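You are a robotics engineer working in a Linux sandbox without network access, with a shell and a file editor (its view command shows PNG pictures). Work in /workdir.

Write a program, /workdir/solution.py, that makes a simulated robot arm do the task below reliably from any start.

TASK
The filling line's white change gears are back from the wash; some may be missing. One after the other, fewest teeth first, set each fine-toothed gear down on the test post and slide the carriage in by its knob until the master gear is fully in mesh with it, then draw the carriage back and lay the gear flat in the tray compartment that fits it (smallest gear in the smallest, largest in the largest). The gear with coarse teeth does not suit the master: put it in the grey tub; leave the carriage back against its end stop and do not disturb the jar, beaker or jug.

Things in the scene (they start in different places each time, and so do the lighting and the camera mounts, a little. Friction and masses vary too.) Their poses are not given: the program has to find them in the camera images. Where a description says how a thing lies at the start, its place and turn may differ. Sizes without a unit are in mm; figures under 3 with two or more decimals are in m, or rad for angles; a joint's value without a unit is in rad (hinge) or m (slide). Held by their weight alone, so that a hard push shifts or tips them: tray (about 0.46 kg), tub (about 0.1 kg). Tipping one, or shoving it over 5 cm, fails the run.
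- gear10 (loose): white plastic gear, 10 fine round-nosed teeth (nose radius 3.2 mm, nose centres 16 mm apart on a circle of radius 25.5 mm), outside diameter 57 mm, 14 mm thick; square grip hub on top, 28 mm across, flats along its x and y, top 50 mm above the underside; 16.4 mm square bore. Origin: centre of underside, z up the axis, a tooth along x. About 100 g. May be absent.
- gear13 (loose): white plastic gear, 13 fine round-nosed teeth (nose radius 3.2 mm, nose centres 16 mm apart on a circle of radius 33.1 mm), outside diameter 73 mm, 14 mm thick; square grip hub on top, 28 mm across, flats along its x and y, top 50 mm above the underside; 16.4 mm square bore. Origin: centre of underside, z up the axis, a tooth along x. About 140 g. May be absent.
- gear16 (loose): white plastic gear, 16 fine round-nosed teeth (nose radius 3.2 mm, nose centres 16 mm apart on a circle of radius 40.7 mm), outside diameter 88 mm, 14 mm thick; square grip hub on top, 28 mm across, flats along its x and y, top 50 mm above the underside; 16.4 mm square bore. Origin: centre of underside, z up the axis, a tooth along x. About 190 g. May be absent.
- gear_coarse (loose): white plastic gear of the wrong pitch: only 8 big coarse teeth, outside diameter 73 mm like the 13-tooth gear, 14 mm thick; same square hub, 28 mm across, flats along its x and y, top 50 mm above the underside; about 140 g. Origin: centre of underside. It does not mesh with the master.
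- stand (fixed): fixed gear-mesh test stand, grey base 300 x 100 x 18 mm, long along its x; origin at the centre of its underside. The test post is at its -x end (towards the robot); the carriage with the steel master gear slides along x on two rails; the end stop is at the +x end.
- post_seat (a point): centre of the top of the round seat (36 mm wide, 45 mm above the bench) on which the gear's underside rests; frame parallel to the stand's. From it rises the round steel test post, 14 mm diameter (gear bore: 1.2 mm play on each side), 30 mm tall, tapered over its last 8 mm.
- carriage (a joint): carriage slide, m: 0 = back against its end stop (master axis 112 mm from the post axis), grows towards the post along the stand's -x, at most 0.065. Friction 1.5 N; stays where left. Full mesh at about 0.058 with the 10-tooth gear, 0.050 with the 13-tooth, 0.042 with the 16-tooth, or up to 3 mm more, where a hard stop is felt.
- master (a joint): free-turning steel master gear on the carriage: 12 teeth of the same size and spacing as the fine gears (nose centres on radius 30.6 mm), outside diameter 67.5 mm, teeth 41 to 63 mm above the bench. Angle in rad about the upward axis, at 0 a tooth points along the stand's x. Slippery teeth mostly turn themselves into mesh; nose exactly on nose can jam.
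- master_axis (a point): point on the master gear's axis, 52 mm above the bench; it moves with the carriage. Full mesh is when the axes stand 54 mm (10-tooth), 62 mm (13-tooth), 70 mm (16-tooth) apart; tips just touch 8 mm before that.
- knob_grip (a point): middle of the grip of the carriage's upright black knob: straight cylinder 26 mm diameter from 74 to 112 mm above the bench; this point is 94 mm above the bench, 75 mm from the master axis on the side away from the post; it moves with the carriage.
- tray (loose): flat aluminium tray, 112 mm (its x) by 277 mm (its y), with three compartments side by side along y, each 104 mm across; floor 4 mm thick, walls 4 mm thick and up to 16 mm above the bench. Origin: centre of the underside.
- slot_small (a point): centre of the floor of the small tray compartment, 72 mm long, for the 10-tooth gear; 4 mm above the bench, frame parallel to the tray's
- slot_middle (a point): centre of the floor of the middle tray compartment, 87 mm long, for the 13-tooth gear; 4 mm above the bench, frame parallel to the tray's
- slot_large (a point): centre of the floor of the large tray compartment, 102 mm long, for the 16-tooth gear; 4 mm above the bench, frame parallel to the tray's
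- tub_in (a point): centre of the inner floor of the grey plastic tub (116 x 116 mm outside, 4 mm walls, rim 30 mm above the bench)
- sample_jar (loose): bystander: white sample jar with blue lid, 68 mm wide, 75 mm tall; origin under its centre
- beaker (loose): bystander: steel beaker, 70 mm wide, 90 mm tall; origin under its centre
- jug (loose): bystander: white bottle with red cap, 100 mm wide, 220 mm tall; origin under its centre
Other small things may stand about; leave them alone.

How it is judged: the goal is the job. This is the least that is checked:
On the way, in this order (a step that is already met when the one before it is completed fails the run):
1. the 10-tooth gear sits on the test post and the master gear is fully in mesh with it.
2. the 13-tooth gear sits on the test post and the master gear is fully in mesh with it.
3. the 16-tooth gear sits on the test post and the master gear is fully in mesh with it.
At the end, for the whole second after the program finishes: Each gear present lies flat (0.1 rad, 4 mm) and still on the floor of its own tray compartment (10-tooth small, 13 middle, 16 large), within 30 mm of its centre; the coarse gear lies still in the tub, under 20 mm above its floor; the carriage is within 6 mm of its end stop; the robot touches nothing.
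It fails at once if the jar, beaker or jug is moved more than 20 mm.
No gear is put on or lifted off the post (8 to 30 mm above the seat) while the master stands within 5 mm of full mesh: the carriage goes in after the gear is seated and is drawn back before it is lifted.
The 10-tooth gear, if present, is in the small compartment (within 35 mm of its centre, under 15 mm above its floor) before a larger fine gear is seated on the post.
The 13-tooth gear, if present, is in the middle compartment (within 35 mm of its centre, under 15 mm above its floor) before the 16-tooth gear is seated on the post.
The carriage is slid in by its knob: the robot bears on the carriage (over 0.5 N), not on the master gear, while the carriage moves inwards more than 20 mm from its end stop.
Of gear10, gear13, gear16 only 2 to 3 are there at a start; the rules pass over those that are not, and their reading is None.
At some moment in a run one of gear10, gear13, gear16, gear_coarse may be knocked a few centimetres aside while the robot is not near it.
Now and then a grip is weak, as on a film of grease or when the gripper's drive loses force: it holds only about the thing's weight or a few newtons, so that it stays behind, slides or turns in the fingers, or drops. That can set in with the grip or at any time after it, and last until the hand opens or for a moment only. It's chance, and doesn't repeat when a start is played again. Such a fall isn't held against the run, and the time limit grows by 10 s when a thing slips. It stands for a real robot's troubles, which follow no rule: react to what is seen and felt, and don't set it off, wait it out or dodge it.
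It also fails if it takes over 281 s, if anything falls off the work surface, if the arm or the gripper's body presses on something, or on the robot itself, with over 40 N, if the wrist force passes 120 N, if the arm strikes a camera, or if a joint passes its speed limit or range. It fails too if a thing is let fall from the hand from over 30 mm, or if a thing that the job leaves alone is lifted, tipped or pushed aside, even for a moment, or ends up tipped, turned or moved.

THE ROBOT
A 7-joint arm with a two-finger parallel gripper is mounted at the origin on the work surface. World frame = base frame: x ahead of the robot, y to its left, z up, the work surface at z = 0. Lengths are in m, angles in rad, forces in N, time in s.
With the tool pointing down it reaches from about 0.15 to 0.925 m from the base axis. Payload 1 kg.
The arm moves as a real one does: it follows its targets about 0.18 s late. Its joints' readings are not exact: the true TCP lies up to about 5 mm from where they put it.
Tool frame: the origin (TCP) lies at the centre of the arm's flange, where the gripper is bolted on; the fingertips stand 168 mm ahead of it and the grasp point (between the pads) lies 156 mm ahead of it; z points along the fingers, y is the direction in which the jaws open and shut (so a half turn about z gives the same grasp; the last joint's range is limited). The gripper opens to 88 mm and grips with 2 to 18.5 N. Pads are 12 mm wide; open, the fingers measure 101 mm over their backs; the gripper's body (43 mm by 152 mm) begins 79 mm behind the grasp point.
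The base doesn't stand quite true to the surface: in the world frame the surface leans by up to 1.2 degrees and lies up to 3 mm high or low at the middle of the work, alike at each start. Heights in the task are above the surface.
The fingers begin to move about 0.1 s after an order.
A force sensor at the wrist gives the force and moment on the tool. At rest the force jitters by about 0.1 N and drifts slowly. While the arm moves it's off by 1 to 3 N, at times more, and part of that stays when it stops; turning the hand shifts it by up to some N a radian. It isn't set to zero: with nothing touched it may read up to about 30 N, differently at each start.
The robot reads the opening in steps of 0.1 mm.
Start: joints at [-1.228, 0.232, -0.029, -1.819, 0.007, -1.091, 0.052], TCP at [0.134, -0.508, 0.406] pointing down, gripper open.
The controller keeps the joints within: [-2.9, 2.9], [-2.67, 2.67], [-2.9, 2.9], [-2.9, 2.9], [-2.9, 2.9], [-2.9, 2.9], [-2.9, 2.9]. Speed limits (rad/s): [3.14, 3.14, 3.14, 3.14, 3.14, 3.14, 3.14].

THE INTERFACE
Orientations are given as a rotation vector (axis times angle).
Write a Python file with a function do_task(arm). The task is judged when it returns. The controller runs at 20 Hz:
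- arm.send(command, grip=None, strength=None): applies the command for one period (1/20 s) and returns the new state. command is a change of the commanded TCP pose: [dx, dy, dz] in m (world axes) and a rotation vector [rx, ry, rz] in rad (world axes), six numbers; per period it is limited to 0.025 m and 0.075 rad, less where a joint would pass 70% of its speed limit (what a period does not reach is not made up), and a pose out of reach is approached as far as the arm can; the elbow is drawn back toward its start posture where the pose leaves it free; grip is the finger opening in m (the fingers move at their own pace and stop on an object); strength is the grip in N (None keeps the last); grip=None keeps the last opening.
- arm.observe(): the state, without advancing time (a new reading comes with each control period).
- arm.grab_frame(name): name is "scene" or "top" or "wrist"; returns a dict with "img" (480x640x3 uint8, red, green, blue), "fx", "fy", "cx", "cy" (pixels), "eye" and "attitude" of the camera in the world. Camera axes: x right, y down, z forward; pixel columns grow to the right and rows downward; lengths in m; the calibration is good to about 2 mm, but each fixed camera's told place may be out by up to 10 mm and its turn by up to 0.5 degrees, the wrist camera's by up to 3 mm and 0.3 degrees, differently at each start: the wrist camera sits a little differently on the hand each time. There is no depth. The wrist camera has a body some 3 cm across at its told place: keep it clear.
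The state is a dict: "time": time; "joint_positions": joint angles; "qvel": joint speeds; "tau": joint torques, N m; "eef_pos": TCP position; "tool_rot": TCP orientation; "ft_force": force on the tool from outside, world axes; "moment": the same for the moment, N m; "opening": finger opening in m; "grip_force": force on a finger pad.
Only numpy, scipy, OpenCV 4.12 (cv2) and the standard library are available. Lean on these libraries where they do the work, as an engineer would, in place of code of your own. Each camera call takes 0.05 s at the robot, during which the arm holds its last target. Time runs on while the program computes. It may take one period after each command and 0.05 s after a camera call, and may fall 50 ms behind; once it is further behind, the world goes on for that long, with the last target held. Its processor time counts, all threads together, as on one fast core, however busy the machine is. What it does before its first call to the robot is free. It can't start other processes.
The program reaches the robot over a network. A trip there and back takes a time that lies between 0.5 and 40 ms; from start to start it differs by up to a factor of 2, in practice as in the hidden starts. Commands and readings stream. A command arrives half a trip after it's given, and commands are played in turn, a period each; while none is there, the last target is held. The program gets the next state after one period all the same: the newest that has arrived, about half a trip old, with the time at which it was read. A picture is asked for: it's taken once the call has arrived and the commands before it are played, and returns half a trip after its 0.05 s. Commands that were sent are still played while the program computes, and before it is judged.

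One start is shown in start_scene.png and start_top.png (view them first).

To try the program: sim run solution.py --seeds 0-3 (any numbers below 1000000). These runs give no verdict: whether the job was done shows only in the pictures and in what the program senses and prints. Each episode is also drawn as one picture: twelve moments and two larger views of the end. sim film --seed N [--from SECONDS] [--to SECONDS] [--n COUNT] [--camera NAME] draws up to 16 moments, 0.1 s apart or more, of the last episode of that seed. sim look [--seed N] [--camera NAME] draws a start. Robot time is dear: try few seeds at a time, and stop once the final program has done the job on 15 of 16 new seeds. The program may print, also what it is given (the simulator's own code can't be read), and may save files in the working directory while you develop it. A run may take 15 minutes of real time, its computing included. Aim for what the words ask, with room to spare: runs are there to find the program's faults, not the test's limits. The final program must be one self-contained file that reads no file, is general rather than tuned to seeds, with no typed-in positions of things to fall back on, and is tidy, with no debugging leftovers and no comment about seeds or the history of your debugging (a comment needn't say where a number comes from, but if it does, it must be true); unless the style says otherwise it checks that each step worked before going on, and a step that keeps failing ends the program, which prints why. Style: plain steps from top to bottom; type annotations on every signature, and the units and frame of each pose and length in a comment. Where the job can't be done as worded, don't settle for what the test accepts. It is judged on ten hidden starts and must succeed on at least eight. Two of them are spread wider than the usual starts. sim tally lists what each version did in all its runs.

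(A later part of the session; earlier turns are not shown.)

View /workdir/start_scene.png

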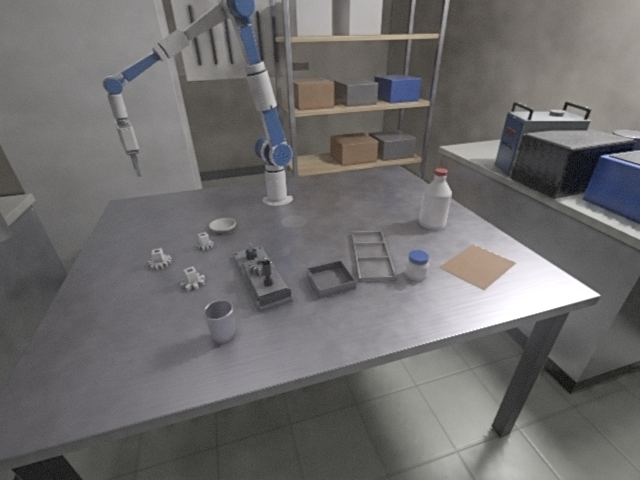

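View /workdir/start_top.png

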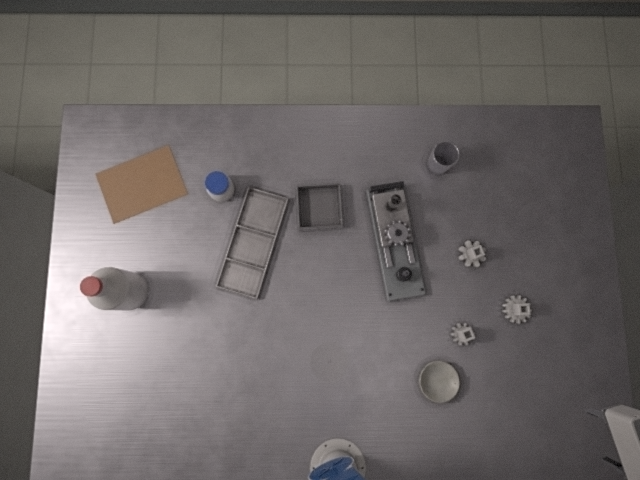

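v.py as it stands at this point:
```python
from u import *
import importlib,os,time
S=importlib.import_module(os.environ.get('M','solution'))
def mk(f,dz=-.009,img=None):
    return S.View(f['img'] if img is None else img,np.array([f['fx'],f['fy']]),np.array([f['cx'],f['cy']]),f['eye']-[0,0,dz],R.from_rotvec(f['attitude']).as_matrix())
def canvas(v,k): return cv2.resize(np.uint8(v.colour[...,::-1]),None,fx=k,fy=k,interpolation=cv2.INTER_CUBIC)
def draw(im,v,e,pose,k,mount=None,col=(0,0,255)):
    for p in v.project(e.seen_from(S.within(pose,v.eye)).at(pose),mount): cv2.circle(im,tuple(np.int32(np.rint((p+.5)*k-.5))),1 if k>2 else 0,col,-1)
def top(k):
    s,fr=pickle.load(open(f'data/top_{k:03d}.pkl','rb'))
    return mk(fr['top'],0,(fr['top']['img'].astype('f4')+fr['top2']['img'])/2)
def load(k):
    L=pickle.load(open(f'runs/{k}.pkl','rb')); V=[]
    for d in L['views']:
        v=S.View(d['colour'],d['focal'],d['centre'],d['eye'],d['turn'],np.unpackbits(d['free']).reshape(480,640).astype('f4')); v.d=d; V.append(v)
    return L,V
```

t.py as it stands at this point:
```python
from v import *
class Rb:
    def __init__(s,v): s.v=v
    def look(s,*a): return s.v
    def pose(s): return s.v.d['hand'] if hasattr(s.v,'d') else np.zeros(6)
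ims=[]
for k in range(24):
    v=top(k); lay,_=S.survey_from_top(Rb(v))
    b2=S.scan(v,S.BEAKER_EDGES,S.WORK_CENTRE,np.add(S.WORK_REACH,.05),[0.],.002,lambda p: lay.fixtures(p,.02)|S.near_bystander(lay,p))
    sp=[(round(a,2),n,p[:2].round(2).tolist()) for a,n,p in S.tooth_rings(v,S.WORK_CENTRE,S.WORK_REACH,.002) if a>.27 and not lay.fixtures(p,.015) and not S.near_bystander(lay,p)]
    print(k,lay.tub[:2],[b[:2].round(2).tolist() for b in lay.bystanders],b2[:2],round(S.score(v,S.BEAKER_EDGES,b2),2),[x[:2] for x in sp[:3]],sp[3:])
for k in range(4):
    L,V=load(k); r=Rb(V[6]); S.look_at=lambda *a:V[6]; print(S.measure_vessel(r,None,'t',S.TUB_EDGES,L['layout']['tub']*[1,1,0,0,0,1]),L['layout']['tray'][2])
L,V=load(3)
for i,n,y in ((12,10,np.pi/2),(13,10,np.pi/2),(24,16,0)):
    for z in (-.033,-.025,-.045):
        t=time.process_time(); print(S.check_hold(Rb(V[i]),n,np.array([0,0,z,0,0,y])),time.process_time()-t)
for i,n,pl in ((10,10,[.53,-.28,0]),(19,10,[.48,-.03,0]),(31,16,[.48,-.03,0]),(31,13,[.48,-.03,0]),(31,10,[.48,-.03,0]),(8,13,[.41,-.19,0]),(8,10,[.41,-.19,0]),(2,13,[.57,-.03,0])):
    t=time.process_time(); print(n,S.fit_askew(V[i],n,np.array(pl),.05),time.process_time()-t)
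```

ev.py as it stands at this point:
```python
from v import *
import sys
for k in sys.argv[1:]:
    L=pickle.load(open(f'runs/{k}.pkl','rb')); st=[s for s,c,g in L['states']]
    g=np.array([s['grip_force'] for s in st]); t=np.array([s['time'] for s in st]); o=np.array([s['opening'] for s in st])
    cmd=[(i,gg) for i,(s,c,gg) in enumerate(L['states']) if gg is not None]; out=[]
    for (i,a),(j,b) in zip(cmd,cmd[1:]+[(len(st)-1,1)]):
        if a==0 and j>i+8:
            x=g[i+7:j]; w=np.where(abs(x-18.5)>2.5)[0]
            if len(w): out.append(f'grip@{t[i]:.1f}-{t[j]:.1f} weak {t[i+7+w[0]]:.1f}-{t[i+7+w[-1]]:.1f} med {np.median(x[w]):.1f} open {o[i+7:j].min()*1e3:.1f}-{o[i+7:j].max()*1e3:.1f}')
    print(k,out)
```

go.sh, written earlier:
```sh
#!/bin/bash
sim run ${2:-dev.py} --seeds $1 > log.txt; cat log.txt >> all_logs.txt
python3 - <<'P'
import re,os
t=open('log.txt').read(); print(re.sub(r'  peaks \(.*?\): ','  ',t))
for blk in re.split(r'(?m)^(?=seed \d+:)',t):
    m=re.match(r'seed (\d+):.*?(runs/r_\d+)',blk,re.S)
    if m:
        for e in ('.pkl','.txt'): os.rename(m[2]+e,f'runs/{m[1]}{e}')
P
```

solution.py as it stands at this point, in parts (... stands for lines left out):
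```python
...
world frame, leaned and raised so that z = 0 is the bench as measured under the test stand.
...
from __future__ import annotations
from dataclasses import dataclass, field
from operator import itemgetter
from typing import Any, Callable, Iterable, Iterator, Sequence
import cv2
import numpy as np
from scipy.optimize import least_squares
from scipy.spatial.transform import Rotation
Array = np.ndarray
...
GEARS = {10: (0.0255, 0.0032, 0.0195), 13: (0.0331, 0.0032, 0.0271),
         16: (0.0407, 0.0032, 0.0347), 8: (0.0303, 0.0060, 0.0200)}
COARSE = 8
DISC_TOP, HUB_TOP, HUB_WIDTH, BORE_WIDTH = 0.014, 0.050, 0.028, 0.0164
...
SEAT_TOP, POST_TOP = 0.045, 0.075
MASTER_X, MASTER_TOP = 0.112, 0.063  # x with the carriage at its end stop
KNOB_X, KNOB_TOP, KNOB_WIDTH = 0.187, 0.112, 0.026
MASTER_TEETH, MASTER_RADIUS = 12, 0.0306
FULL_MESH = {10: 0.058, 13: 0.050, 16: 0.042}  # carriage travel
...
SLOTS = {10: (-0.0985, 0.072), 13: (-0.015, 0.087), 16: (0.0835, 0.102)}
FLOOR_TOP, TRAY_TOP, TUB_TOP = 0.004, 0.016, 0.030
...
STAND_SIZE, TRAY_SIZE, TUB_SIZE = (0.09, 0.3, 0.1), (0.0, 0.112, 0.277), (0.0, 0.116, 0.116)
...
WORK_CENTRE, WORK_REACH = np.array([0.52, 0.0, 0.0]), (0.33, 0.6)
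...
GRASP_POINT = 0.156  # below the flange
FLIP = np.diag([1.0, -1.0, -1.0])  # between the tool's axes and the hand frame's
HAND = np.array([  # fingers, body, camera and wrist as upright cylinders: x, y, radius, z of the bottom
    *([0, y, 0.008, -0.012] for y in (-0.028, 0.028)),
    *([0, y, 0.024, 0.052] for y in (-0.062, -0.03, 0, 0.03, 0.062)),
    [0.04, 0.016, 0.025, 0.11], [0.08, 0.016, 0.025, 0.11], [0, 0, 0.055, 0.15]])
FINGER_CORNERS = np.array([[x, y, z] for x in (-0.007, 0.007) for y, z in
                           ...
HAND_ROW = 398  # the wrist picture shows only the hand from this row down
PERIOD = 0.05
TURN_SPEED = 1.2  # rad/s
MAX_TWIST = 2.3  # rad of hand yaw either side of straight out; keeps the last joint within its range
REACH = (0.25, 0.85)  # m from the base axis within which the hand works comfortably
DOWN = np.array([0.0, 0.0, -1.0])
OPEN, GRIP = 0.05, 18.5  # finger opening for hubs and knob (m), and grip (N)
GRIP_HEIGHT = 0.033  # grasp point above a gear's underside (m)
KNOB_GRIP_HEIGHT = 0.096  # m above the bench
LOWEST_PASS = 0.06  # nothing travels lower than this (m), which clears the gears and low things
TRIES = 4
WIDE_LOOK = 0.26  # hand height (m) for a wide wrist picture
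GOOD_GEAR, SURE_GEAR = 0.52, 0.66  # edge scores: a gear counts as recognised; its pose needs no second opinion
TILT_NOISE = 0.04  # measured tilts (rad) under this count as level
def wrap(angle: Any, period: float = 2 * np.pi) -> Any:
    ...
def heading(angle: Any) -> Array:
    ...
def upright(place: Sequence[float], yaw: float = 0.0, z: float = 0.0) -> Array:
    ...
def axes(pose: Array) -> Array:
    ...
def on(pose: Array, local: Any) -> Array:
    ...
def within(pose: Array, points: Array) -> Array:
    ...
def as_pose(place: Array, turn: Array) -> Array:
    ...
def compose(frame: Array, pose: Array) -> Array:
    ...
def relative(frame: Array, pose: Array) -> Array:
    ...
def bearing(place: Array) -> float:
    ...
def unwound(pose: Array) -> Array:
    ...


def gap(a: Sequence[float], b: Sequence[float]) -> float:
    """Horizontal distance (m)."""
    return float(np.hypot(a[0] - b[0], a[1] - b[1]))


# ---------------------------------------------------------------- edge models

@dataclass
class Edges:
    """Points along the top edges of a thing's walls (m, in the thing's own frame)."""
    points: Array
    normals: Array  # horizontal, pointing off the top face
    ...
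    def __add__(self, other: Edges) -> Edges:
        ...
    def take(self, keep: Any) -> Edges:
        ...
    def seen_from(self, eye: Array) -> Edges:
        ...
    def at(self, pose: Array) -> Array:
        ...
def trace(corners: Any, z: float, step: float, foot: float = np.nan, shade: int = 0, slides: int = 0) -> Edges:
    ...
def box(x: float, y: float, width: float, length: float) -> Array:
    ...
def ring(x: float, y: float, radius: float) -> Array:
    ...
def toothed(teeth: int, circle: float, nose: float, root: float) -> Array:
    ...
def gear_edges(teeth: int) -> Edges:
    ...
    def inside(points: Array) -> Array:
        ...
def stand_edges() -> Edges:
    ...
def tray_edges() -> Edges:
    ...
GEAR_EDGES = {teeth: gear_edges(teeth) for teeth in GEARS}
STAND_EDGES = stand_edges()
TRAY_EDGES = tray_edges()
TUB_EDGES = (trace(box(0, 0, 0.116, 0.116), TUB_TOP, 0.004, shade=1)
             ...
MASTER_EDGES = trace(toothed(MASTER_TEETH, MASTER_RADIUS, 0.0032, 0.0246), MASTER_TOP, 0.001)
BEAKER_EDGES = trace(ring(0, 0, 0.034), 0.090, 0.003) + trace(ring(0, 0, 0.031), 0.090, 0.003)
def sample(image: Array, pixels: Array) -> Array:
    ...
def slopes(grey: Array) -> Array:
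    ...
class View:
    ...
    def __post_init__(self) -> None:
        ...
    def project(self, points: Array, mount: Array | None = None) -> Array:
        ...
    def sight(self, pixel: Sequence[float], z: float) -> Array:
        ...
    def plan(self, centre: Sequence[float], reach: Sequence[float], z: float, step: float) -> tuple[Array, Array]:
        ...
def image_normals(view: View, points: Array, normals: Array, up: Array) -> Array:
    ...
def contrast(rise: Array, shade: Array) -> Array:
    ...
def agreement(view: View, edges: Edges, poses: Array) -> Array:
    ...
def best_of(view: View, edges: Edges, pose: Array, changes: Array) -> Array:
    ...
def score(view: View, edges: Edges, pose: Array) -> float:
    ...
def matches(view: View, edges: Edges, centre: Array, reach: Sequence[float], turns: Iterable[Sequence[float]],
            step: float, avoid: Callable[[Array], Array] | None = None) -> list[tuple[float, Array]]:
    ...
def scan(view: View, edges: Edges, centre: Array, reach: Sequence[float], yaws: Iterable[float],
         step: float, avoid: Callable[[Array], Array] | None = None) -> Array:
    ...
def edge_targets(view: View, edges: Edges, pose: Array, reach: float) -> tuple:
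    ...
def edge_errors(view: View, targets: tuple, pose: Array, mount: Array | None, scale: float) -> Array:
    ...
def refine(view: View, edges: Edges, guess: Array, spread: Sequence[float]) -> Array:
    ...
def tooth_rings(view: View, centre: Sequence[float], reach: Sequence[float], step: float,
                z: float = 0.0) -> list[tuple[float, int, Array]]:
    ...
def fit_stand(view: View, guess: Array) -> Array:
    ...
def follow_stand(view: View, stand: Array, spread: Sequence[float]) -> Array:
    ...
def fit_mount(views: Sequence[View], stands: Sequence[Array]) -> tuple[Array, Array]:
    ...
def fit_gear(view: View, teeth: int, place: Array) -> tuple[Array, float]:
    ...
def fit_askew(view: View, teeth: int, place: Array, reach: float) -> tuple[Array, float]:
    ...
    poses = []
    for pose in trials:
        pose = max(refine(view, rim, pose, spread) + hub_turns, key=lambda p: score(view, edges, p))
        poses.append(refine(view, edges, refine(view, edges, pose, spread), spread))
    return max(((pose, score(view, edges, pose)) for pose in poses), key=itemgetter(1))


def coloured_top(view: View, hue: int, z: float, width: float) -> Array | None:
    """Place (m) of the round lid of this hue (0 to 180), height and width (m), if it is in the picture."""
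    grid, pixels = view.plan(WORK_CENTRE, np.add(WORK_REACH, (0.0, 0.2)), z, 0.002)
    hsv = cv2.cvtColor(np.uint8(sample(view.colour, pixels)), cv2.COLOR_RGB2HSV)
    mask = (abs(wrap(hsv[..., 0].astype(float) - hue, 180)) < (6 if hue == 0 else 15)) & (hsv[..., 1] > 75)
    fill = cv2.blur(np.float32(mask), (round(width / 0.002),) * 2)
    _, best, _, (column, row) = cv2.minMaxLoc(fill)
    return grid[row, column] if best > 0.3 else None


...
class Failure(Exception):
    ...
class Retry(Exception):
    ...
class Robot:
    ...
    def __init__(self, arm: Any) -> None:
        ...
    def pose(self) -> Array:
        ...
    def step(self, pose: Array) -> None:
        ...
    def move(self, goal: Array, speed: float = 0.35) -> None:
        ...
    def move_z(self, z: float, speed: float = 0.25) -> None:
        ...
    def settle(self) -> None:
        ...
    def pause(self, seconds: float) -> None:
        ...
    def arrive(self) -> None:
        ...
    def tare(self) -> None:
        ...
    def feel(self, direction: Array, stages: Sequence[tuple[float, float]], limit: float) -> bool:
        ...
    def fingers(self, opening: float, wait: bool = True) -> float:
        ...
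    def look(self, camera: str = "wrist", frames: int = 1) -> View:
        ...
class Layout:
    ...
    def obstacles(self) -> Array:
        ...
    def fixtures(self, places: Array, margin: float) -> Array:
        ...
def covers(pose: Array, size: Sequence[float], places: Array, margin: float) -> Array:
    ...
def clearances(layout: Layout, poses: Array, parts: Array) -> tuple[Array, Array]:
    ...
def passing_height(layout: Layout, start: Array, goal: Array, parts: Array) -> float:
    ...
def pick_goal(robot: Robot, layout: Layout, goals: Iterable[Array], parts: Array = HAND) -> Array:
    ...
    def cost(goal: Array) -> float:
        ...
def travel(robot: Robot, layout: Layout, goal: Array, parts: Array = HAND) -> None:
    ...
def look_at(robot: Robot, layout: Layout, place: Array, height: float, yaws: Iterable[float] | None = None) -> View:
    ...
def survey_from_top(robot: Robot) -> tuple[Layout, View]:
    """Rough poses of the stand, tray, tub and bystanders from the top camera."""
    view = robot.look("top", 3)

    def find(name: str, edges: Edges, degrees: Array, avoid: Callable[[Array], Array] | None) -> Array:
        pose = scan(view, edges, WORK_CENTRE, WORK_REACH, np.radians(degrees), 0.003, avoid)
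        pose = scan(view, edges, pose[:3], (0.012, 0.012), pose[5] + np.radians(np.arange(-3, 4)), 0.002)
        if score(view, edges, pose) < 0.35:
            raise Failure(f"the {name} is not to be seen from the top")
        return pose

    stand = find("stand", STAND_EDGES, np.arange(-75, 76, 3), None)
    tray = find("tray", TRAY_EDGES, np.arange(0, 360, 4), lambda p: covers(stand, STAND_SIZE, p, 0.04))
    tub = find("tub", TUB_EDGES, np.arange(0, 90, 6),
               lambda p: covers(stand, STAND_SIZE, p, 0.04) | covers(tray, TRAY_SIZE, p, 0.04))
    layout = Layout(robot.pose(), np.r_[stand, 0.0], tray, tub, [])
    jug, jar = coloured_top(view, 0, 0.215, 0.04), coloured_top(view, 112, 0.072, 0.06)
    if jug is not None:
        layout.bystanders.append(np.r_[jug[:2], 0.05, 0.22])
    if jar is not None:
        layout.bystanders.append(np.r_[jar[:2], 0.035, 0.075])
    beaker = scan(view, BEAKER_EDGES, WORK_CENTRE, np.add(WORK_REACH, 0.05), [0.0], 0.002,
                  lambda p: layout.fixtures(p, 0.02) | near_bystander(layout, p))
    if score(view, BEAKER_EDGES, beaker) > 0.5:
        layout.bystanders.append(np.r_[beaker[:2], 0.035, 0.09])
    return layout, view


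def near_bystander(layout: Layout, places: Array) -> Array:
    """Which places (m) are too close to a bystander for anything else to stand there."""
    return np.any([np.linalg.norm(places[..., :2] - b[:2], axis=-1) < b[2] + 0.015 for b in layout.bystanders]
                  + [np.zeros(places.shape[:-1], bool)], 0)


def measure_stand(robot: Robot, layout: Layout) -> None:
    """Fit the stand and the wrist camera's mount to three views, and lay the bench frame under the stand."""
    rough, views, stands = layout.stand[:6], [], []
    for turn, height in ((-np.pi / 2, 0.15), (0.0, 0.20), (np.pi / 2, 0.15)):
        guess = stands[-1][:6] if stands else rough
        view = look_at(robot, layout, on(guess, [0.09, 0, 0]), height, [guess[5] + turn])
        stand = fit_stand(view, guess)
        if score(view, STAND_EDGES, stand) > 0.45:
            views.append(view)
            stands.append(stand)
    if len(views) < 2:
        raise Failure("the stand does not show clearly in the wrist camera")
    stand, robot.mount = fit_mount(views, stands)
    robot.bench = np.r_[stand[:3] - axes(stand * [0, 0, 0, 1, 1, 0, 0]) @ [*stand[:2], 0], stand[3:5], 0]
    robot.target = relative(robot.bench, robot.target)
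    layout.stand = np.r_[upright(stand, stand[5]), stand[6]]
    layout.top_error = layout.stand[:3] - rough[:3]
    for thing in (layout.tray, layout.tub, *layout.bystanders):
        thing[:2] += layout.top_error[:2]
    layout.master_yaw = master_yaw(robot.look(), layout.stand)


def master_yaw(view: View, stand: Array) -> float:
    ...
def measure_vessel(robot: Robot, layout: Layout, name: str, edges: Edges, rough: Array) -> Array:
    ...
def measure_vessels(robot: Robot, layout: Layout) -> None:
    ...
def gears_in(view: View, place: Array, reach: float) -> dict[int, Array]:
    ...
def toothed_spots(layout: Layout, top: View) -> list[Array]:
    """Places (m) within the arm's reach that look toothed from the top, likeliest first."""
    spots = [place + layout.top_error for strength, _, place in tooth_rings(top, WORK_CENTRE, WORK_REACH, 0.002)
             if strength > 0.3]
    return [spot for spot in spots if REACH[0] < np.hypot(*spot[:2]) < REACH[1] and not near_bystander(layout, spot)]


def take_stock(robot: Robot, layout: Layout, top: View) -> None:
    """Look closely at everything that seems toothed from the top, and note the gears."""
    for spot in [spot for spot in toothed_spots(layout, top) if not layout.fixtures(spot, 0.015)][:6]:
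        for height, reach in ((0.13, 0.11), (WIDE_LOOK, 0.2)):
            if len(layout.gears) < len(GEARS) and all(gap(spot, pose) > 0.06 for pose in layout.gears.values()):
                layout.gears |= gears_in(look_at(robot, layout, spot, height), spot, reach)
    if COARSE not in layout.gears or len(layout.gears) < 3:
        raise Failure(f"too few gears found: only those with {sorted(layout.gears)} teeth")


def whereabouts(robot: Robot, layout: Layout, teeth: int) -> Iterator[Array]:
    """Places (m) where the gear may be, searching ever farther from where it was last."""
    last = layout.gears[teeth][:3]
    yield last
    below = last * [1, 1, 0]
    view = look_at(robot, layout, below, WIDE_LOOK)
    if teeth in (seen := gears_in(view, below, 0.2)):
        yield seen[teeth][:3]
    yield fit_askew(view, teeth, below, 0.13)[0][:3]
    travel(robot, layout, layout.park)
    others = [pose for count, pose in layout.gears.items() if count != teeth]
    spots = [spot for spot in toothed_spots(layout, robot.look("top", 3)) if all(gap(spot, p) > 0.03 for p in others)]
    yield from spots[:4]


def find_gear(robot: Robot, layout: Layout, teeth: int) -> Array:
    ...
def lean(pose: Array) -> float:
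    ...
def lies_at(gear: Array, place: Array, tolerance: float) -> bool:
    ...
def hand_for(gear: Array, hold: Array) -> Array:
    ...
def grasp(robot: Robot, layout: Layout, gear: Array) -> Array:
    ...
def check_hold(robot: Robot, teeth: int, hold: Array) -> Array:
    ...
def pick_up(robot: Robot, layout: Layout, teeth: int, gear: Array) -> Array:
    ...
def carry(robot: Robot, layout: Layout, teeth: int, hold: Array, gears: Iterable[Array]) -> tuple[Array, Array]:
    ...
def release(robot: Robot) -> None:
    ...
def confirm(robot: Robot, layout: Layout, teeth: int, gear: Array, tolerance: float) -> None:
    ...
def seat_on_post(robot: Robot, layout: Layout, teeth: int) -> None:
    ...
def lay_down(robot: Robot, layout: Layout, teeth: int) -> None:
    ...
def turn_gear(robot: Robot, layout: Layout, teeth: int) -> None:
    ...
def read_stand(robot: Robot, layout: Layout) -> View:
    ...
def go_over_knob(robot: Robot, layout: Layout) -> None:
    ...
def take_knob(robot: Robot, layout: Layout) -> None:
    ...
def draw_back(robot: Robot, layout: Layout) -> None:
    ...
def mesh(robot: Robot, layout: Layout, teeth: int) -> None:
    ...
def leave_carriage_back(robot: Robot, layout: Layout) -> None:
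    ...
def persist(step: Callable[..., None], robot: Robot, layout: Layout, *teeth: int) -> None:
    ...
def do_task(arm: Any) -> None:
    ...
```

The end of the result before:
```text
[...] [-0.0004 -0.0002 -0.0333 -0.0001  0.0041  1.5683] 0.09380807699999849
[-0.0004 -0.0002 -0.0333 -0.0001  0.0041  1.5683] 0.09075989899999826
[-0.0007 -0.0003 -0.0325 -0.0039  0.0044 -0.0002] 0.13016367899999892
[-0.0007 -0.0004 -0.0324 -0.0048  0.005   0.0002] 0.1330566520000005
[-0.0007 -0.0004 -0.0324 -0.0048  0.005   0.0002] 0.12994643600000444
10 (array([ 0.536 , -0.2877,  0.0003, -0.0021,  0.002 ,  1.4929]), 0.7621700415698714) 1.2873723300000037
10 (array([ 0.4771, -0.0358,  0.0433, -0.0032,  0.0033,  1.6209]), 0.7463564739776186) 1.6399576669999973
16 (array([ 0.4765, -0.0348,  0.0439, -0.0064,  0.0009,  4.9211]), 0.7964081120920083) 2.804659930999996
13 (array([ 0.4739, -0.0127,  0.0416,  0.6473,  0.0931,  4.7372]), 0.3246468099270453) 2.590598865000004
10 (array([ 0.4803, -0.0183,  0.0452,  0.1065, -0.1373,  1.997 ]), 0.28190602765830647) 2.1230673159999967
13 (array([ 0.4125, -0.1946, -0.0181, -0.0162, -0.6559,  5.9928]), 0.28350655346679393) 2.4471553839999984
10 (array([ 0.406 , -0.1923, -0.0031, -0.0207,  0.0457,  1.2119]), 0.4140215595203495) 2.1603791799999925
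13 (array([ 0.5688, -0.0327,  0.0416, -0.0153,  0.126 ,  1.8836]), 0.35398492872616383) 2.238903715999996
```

```bash
cd /workdir; cat > t.py <<'E'
from v import *
ims=[]
for k in range(24):
    v=top(k); o=[]
    for w,z,width in (((1,-2,1),.215,.03),((-.5,-.5,1),.072,.05)):
        g,px=v.plan(S.WORK_CENTRE,np.add(S.WORK_REACH,(0,.2)),z,.002)
        c=S.sample(v.colour,px); r,gr,b=np.moveaxis(c,-1,0)
        m=(r-gr-1.5*abs(gr-b)) if z>.1 else b-np.maximum(r,gr)
        m=cv2.blur(m,(round(width/.002),)*2); _,best,_,p=cv2.minMaxLoc(m); cv2.circle(m,p,30,0,-1)
        o.append((round(best),round(m.max()),g[p[1],p[0],:2].round(2).tolist(),c[p[1],p[0]].round().tolist()))
    print(k,o)
cv2.imwrite('m.png',grid([canvas(top(k),1) for k in (15,19,21,22)],2))
E
python3 t.py
```

View /workdir/m.png

```text
0 [(74, 7, [0.5, 0.59], [171.0, 91.0, 89.0]), (43, 0, [0.71, 0.48], [67.0, 82.0, 134.0])]
1 [(79, 2, [0.49, 0.6], [144.0, 59.0, 57.0]), (43, 0, [0.73, 0.37], [79.0, 94.0, 145.0])]
2 [(65, 8, [0.54, 0.54], [168.0, 96.0, 94.0]), (46, 0, [0.69, 0.37], [69.0, 82.0, 137.0])]
3 [(72, 10, [0.46, 0.55], [177.0, 96.0, 94.0]), (42, 0, [0.73, 0.38], [61.0, 77.0, 127.0])]
4 [(72, 10, [0.52, 0.52], [176.0, 97.0, 94.0]), (43, 0, [0.71, 0.32], [68.0, 85.0, 134.0])]
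5 [(76, 4, [0.55, 0.53], [165.0, 82.0, 81.0]), (44, 1, [0.67, 0.35], [88.0, 101.0, 151.0])]
6 [(85, 8, [0.46, 0.56], [164.0, 73.0, 71.0]), (39, 0, [0.74, 0.3], [61.0, 73.0, 117.0])]
7 [(92, 5, [0.49, 0.54], [183.0, 84.0, 83.0]), (51, 0, [0.72, 0.32], [65.0, 82.0, 141.0])]
8 [(78, 2, [0.55, 0.55], [164.0, 78.0, 76.0]), (41, 2, [0.71, 0.3], [58.0, 72.0, 119.0])]
9 [(57, 4, [0.49, 0.51], [150.0, 85.0, 82.0]), (35, 0, [0.71, 0.35], [78.0, 87.0, 127.0])]
10 [(60, 6, [0.48, 0.6], [181.0, 116.0, 115.0]), (44, 2, [0.74, 0.29], [73.0, 88.0, 138.0])]
11 [(55, 2, [0.41, 0.55], [149.0, 86.0, 84.0]), (45, 0, [0.69, 0.38], [74.0, 90.0, 143.0])]
12 [(66, 1, [0.51, 0.56], [127.0, 57.0, 56.0]), (38, 0, [0.75, 0.38], [81.0, 91.0, 135.0])]
13 [(55, 2, [0.47, 0.53], [151.0, 88.0, 86.0]), (29, 0, [0.71, 0.33], [86.0, 94.0, 129.0])]
14 [(79, 5, [0.46, 0.54], [169.0, 84.0, 83.0]), (40, 0, [0.75, 0.35], [91.0, 102.0, 148.0])]
15 [(56, 8, [0.51, 0.56], [134.0, 73.0, 72.0]), (30, 0, [0.76, 0.32], [106.0, 110.0, 146.0])]
16 [(69, 5, [0.49, 0.56], [141.0, 66.0, 65.0]), (35, 0, [0.7, 0.32], [89.0, 97.0, 138.0])]
17 [(74, 4, [0.52, 0.57], [161.0, 83.0, 82.0]), (40, 1, [0.75, 0.35], [62.0, 75.0, 121.0])]
18 [(64, 3, [0.55, 0.5], [157.0, 84.0, 82.0]), (46, 2, [0.72, 0.33], [72.0, 90.0, 143.0])]
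19 [(38, 3, [0.51, 0.59], [183.0, 140.0, 138.0]), (36, 0, [0.74, 0.33], [69.0, 79.0, 120.0])]
20 [(56, 5, [0.47, 0.58], [167.0, 106.0, 106.0]), (47, 1, [0.71, 0.31], [58.0, 75.0, 129.0])]
21 [(43, 8, [0.5, 0.6], [191.0, 143.0, 140.0]), (35, 0, [0.76, 0.28], [72.0, 82.0, 123.0])]
22 [(81, 6, [0.54, 0.56], [148.0, 62.0, 62.0]), (47, 2, [0.74, 0.28], [57.0, 74.0, 127.0])]
23 [(57, 7, [0.5, 0.54], [158.0, 96.0, 93.0]), (45, 0, [0.72, 0.34], [63.0, 80.0, 132.0])]
```

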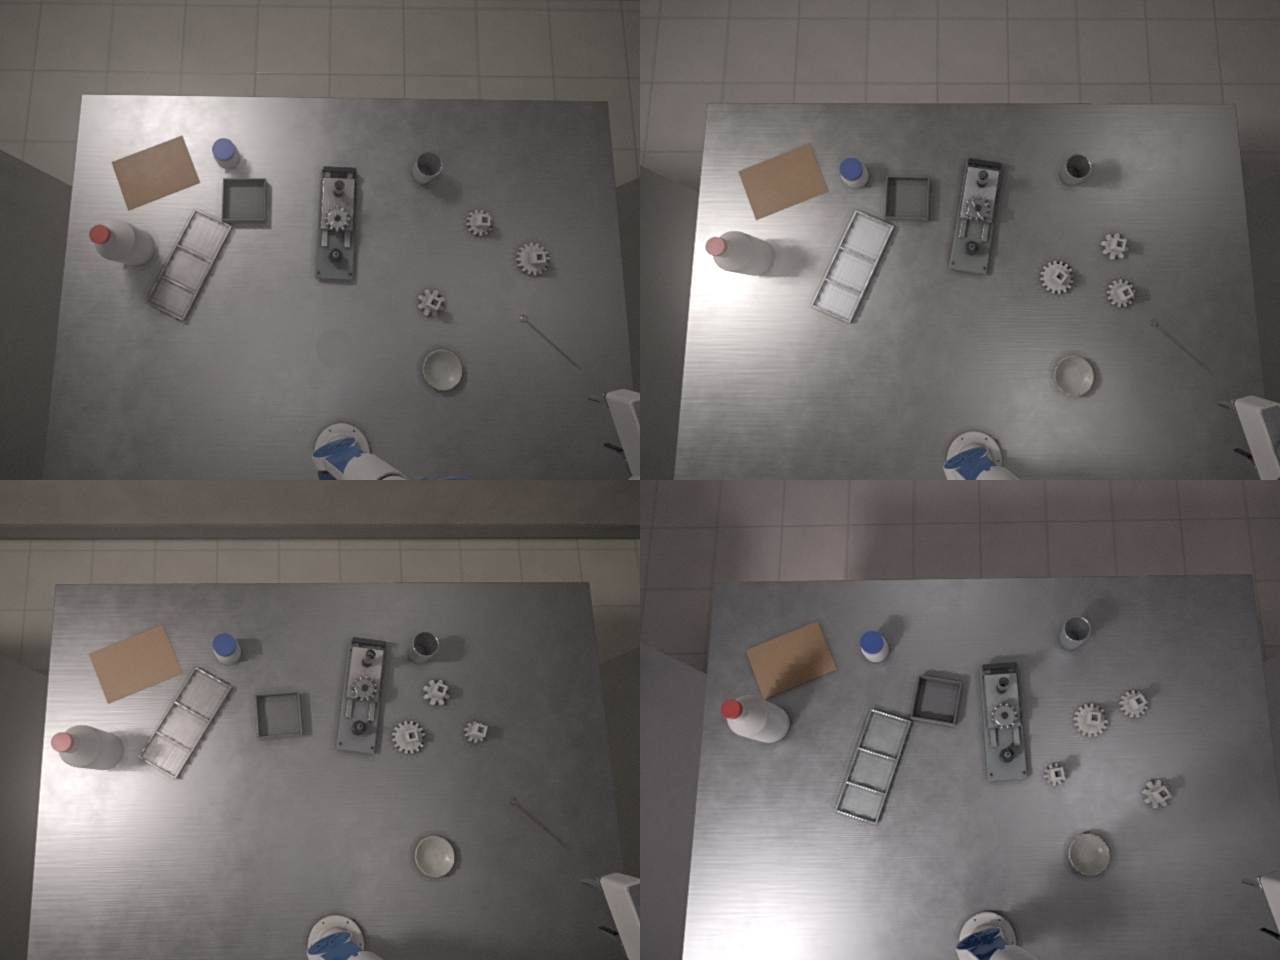

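```bash
cd /workdir; cat > ed.py <<'E'
s=open('solution.py').read()
def rep(a,b):
    global s
    assert s.count(a)==1,(a,s.count(a)); s=s.replace(a,b)
def cut(a,b,new):
    global s
    i=s.index(a); j=s.index(b,i) if b else len(s); s=s[:i]+new+s[j:]
def save(): open('solution.py','w').write(s)
E
python3 - <<'E'
from ed import *
cut('def coloured_top(','# ------','''def find_lid(view: View, tint: Array, z: float, width: float) -> Array | None:
    """Place (m) of the lid at height z that fills a square of this width (m) with the tint, if there is one."""
    grid, pixels = view.plan(WORK_CENTRE, np.add(WORK_REACH, (0.0, 0.2)), z, 0.002)
    _, best, _, (column, row) = cv2.minMaxLoc(cv2.blur(sample(tint, pixels), (round(width / 0.002),) * 2))
    return grid[row, column] if best > 14 else None


''')
rep('''    jug, jar = coloured_top(view, 0, 0.215, 0.04), coloured_top(view, 112, 0.072, 0.06)
''','''    red, green, blue = cv2.split(view.colour)
    jug = find_lid(view, red - green - 1.5 * abs(green - blue), 0.215, 0.03)
    jar = find_lid(view, blue - np.maximum(red, green), 0.072, 0.05)
''')
cut('    beaker = scan(','    return layout, view','''    rims: list[Array] = []
    for _ in range(2):  # something else that is round may match the beaker's rim first
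        rims.append(scan(view, BEAKER_EDGES, WORK_CENTRE, np.add(WORK_REACH, 0.05), [0.0], 0.002,
                         lambda p: layout.fixtures(p, 0.02) | near(p, layout.bystanders + rims, 0.05)))
    beaker = max(rims, key=lambda rim: score(view, BEAKER_EDGES, rim))
    if score(view, BEAKER_EDGES, beaker) > 0.55:
        layout.bystanders.append(np.r_[beaker[:2], 0.035, 0.09])
''')
cut('def near_bystander(','def measure_stand','')
rep('not near_bystander(layout, spot)]','not near(spot, layout.bystanders, 0.055)]')
rep('''    return [spot for spot in spots if REACH[0] < np.hypot(*spot[:2]) < REACH[1] and not''','''    return [spot for spot in spots
            if REACH[0] < np.hypot(*spot[:2]) < REACH[1] and not''')
rep('all(gap(spot, pose) > 0.06 for pose in layout.gears.values())','not near(spot, layout.gears.values(), 0.06)')
rep('if all(gap(spot, p) > 0.03 for p in others)]','if not near(spot, others, 0.03)]')
rep('''# ---------------------------------------------------------------- edge models''','''def near(places: Array, things: Iterable[Array], distance: float) -> Array:
    """Which places lie within the horizontal distance of any of the things (all m)."""
    centres = np.array([thing[:2] for thing in things]).reshape(-1, 2)
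    return (np.linalg.norm(places[..., None, :2] - centres, axis=-1) < distance).any(-1)


# ---------------------------------------------------------------- edge models''')
save()
E
sed -i "s/ slide mesh/ draw_back turn_gear mesh/" dev.py
time ./go.sh 3-10; python3 ev.py 3 4 5 6 7 8 9 10
```

```text
seed 3: ran (112.9 s, 5.89 s of it while the program computed)
  {'wrist_N': 17.22, 'joint_speed': 0.4}
  printed:
    fine gears present: [10, 16]
    10-tooth gear in full mesh, carriage at 60.2 mm
    16-tooth gear in full mesh, carriage at 46.1 mm
    done: every gear was seen in its place and the carriage at its end stop
    runs/r_1799221186319956497
seed 4: ran (152.08 s, 5.28 s of it while the program computed)
  {'wrist_N': 13.89, 'joint_speed': 0.4}
  printed:
    fine gears present: [10, 13, 16]
    10-tooth gear in full mesh, carriage at 59.7 mm
    13-tooth gear in full mesh, carriage at 53.2 mm
    96 s, seat_on_post: the gear slipped out of the fingers
    16-tooth gear in full mesh, carriage at 45.6 mm
    done: every gear was seen in its place and the carriage at its end stop
    runs/r_1799221274624102102
seed 5: ran (156.28 s, 6.22 s of it while the program computed)
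  {'wrist_N': 15.69, 'joint_speed': 0.46}
  printed:
    fine gears present: [10, 13, 16]
    10-tooth gear in full mesh, carriage at 60.0 mm
    48 s, lay_down: the gear slipped out of the fingers
    13-tooth gear in full mesh, carriage at 53.7 mm
    16-tooth gear in full mesh, carriage at 45.9 mm
    done: every gear was seen in its place and the carriage at its end stop
    runs/r_1799221273549771285
seed 6: ran (156.19 s, 6.45 s of it while the program computed)
  {'wrist_N': 33.51, 'joint_speed': 0.4}
  printed:
    fine gears present: [10, 13, 16]
    10-tooth gear in full mesh, carriage at 61.9 mm
    48 s, lay_down: the gear slipped out of the fingers
    13-tooth gear in full mesh, carriage at 55.3 mm
    16-tooth gear in full mesh, carriage at 47.6 mm
    done: every gear was seen in its place and the carriage at its end stop
    runs/r_1799221273329523948
seed 7: ran (111.5 s, 4.65 s of it while the program computed)
  {'wrist_N': 16.42, 'joint_speed': 0.48}
  printed:
    fine gears present: [10, 13]
    10-tooth gear in full mesh, carriage at 60.6 mm
    13-tooth gear in full mesh, carriage at 53.3 mm
    done: every gear was seen in its place and the carriage at its end stop
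    runs/r_1799221382667447852
seed 8: ran (107.3 s, 5.28 s of it while the program computed)
  {'wrist_N': 13.4, 'joint_speed': 0.4}
  printed:
    fine gears present: [13, 16]
    13-tooth gear in full mesh, carriage at 54.0 mm
    16-tooth gear in full mesh, carriage at 46.2 mm
    done: every gear was seen in its place and the carriage at its end stop
    runs/r_1799221468400466371
seed 9: ran (111.15 s, 6.48 s of it while the program computed)
  {'wrist_N': 21.25, 'joint_speed': 0.46}
  printed:
    fine gears present: [13, 16]
    13-tooth gear in full mesh, carriage at 54.4 mm
    16-tooth gear in full mesh, carriage at 46.4 mm
    done: every gear was seen in its place and the carriage at its end stop
    runs/r_1799221470965164962
seed 10: ran (110.7 s, 4.78 s of it while the program computed)
  {'wrist_N': 17.56, 'joint_speed': 0.4}
  printed:
    fine gears present: [10, 16]
    10-tooth gear in full mesh, carriage at 59.8 mm
    16-tooth gear in full mesh, carriage at 46.0 mm
    done: every gear was seen in its place and the carriage at its end stop
    runs/r_1799221464017430167
seed 3 drawn, picture: /workdir/pics/film_41_3.png
seed 4 drawn, picture: /workdir/pics/film_41_4.png
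seed 5 drawn, picture: /workdir/pics/film_41_5.png
seed 6 drawn, picture: /workdir/pics/film_41_6.png
seed 7 drawn, picture: /workdir/pics/film_41_7.png
seed 8 drawn, picture: /workdir/pics/film_41_8.png
seed 9 drawn, picture: /workdir/pics/film_41_9.png
seed 10 drawn, picture: /workdir/pics/film_41_10.png
8 run

3 ['grip@44.9-51.0 weak 49.6-49.6 med 11.7 open 27.8-27.9']
4 ['grip@60.1-67.1 weak 62.2-62.2 med 14.6 open 27.8-27.9', 'grip@95.0-96.2 weak 95.5-96.2 med 6.1 open 15.3-27.9']
5 ['grip@47.3-48.4 weak 47.7-48.4 med 4.9 open 10.4-27.9']
6 ['grip@46.6-47.8 weak 47.0-47.7 med 1.6 open 22.6-28.2']
7 []
8 []
9 []
10 []

real	8m1.895s
user	0m0.068s
sys	0m0.028s
```

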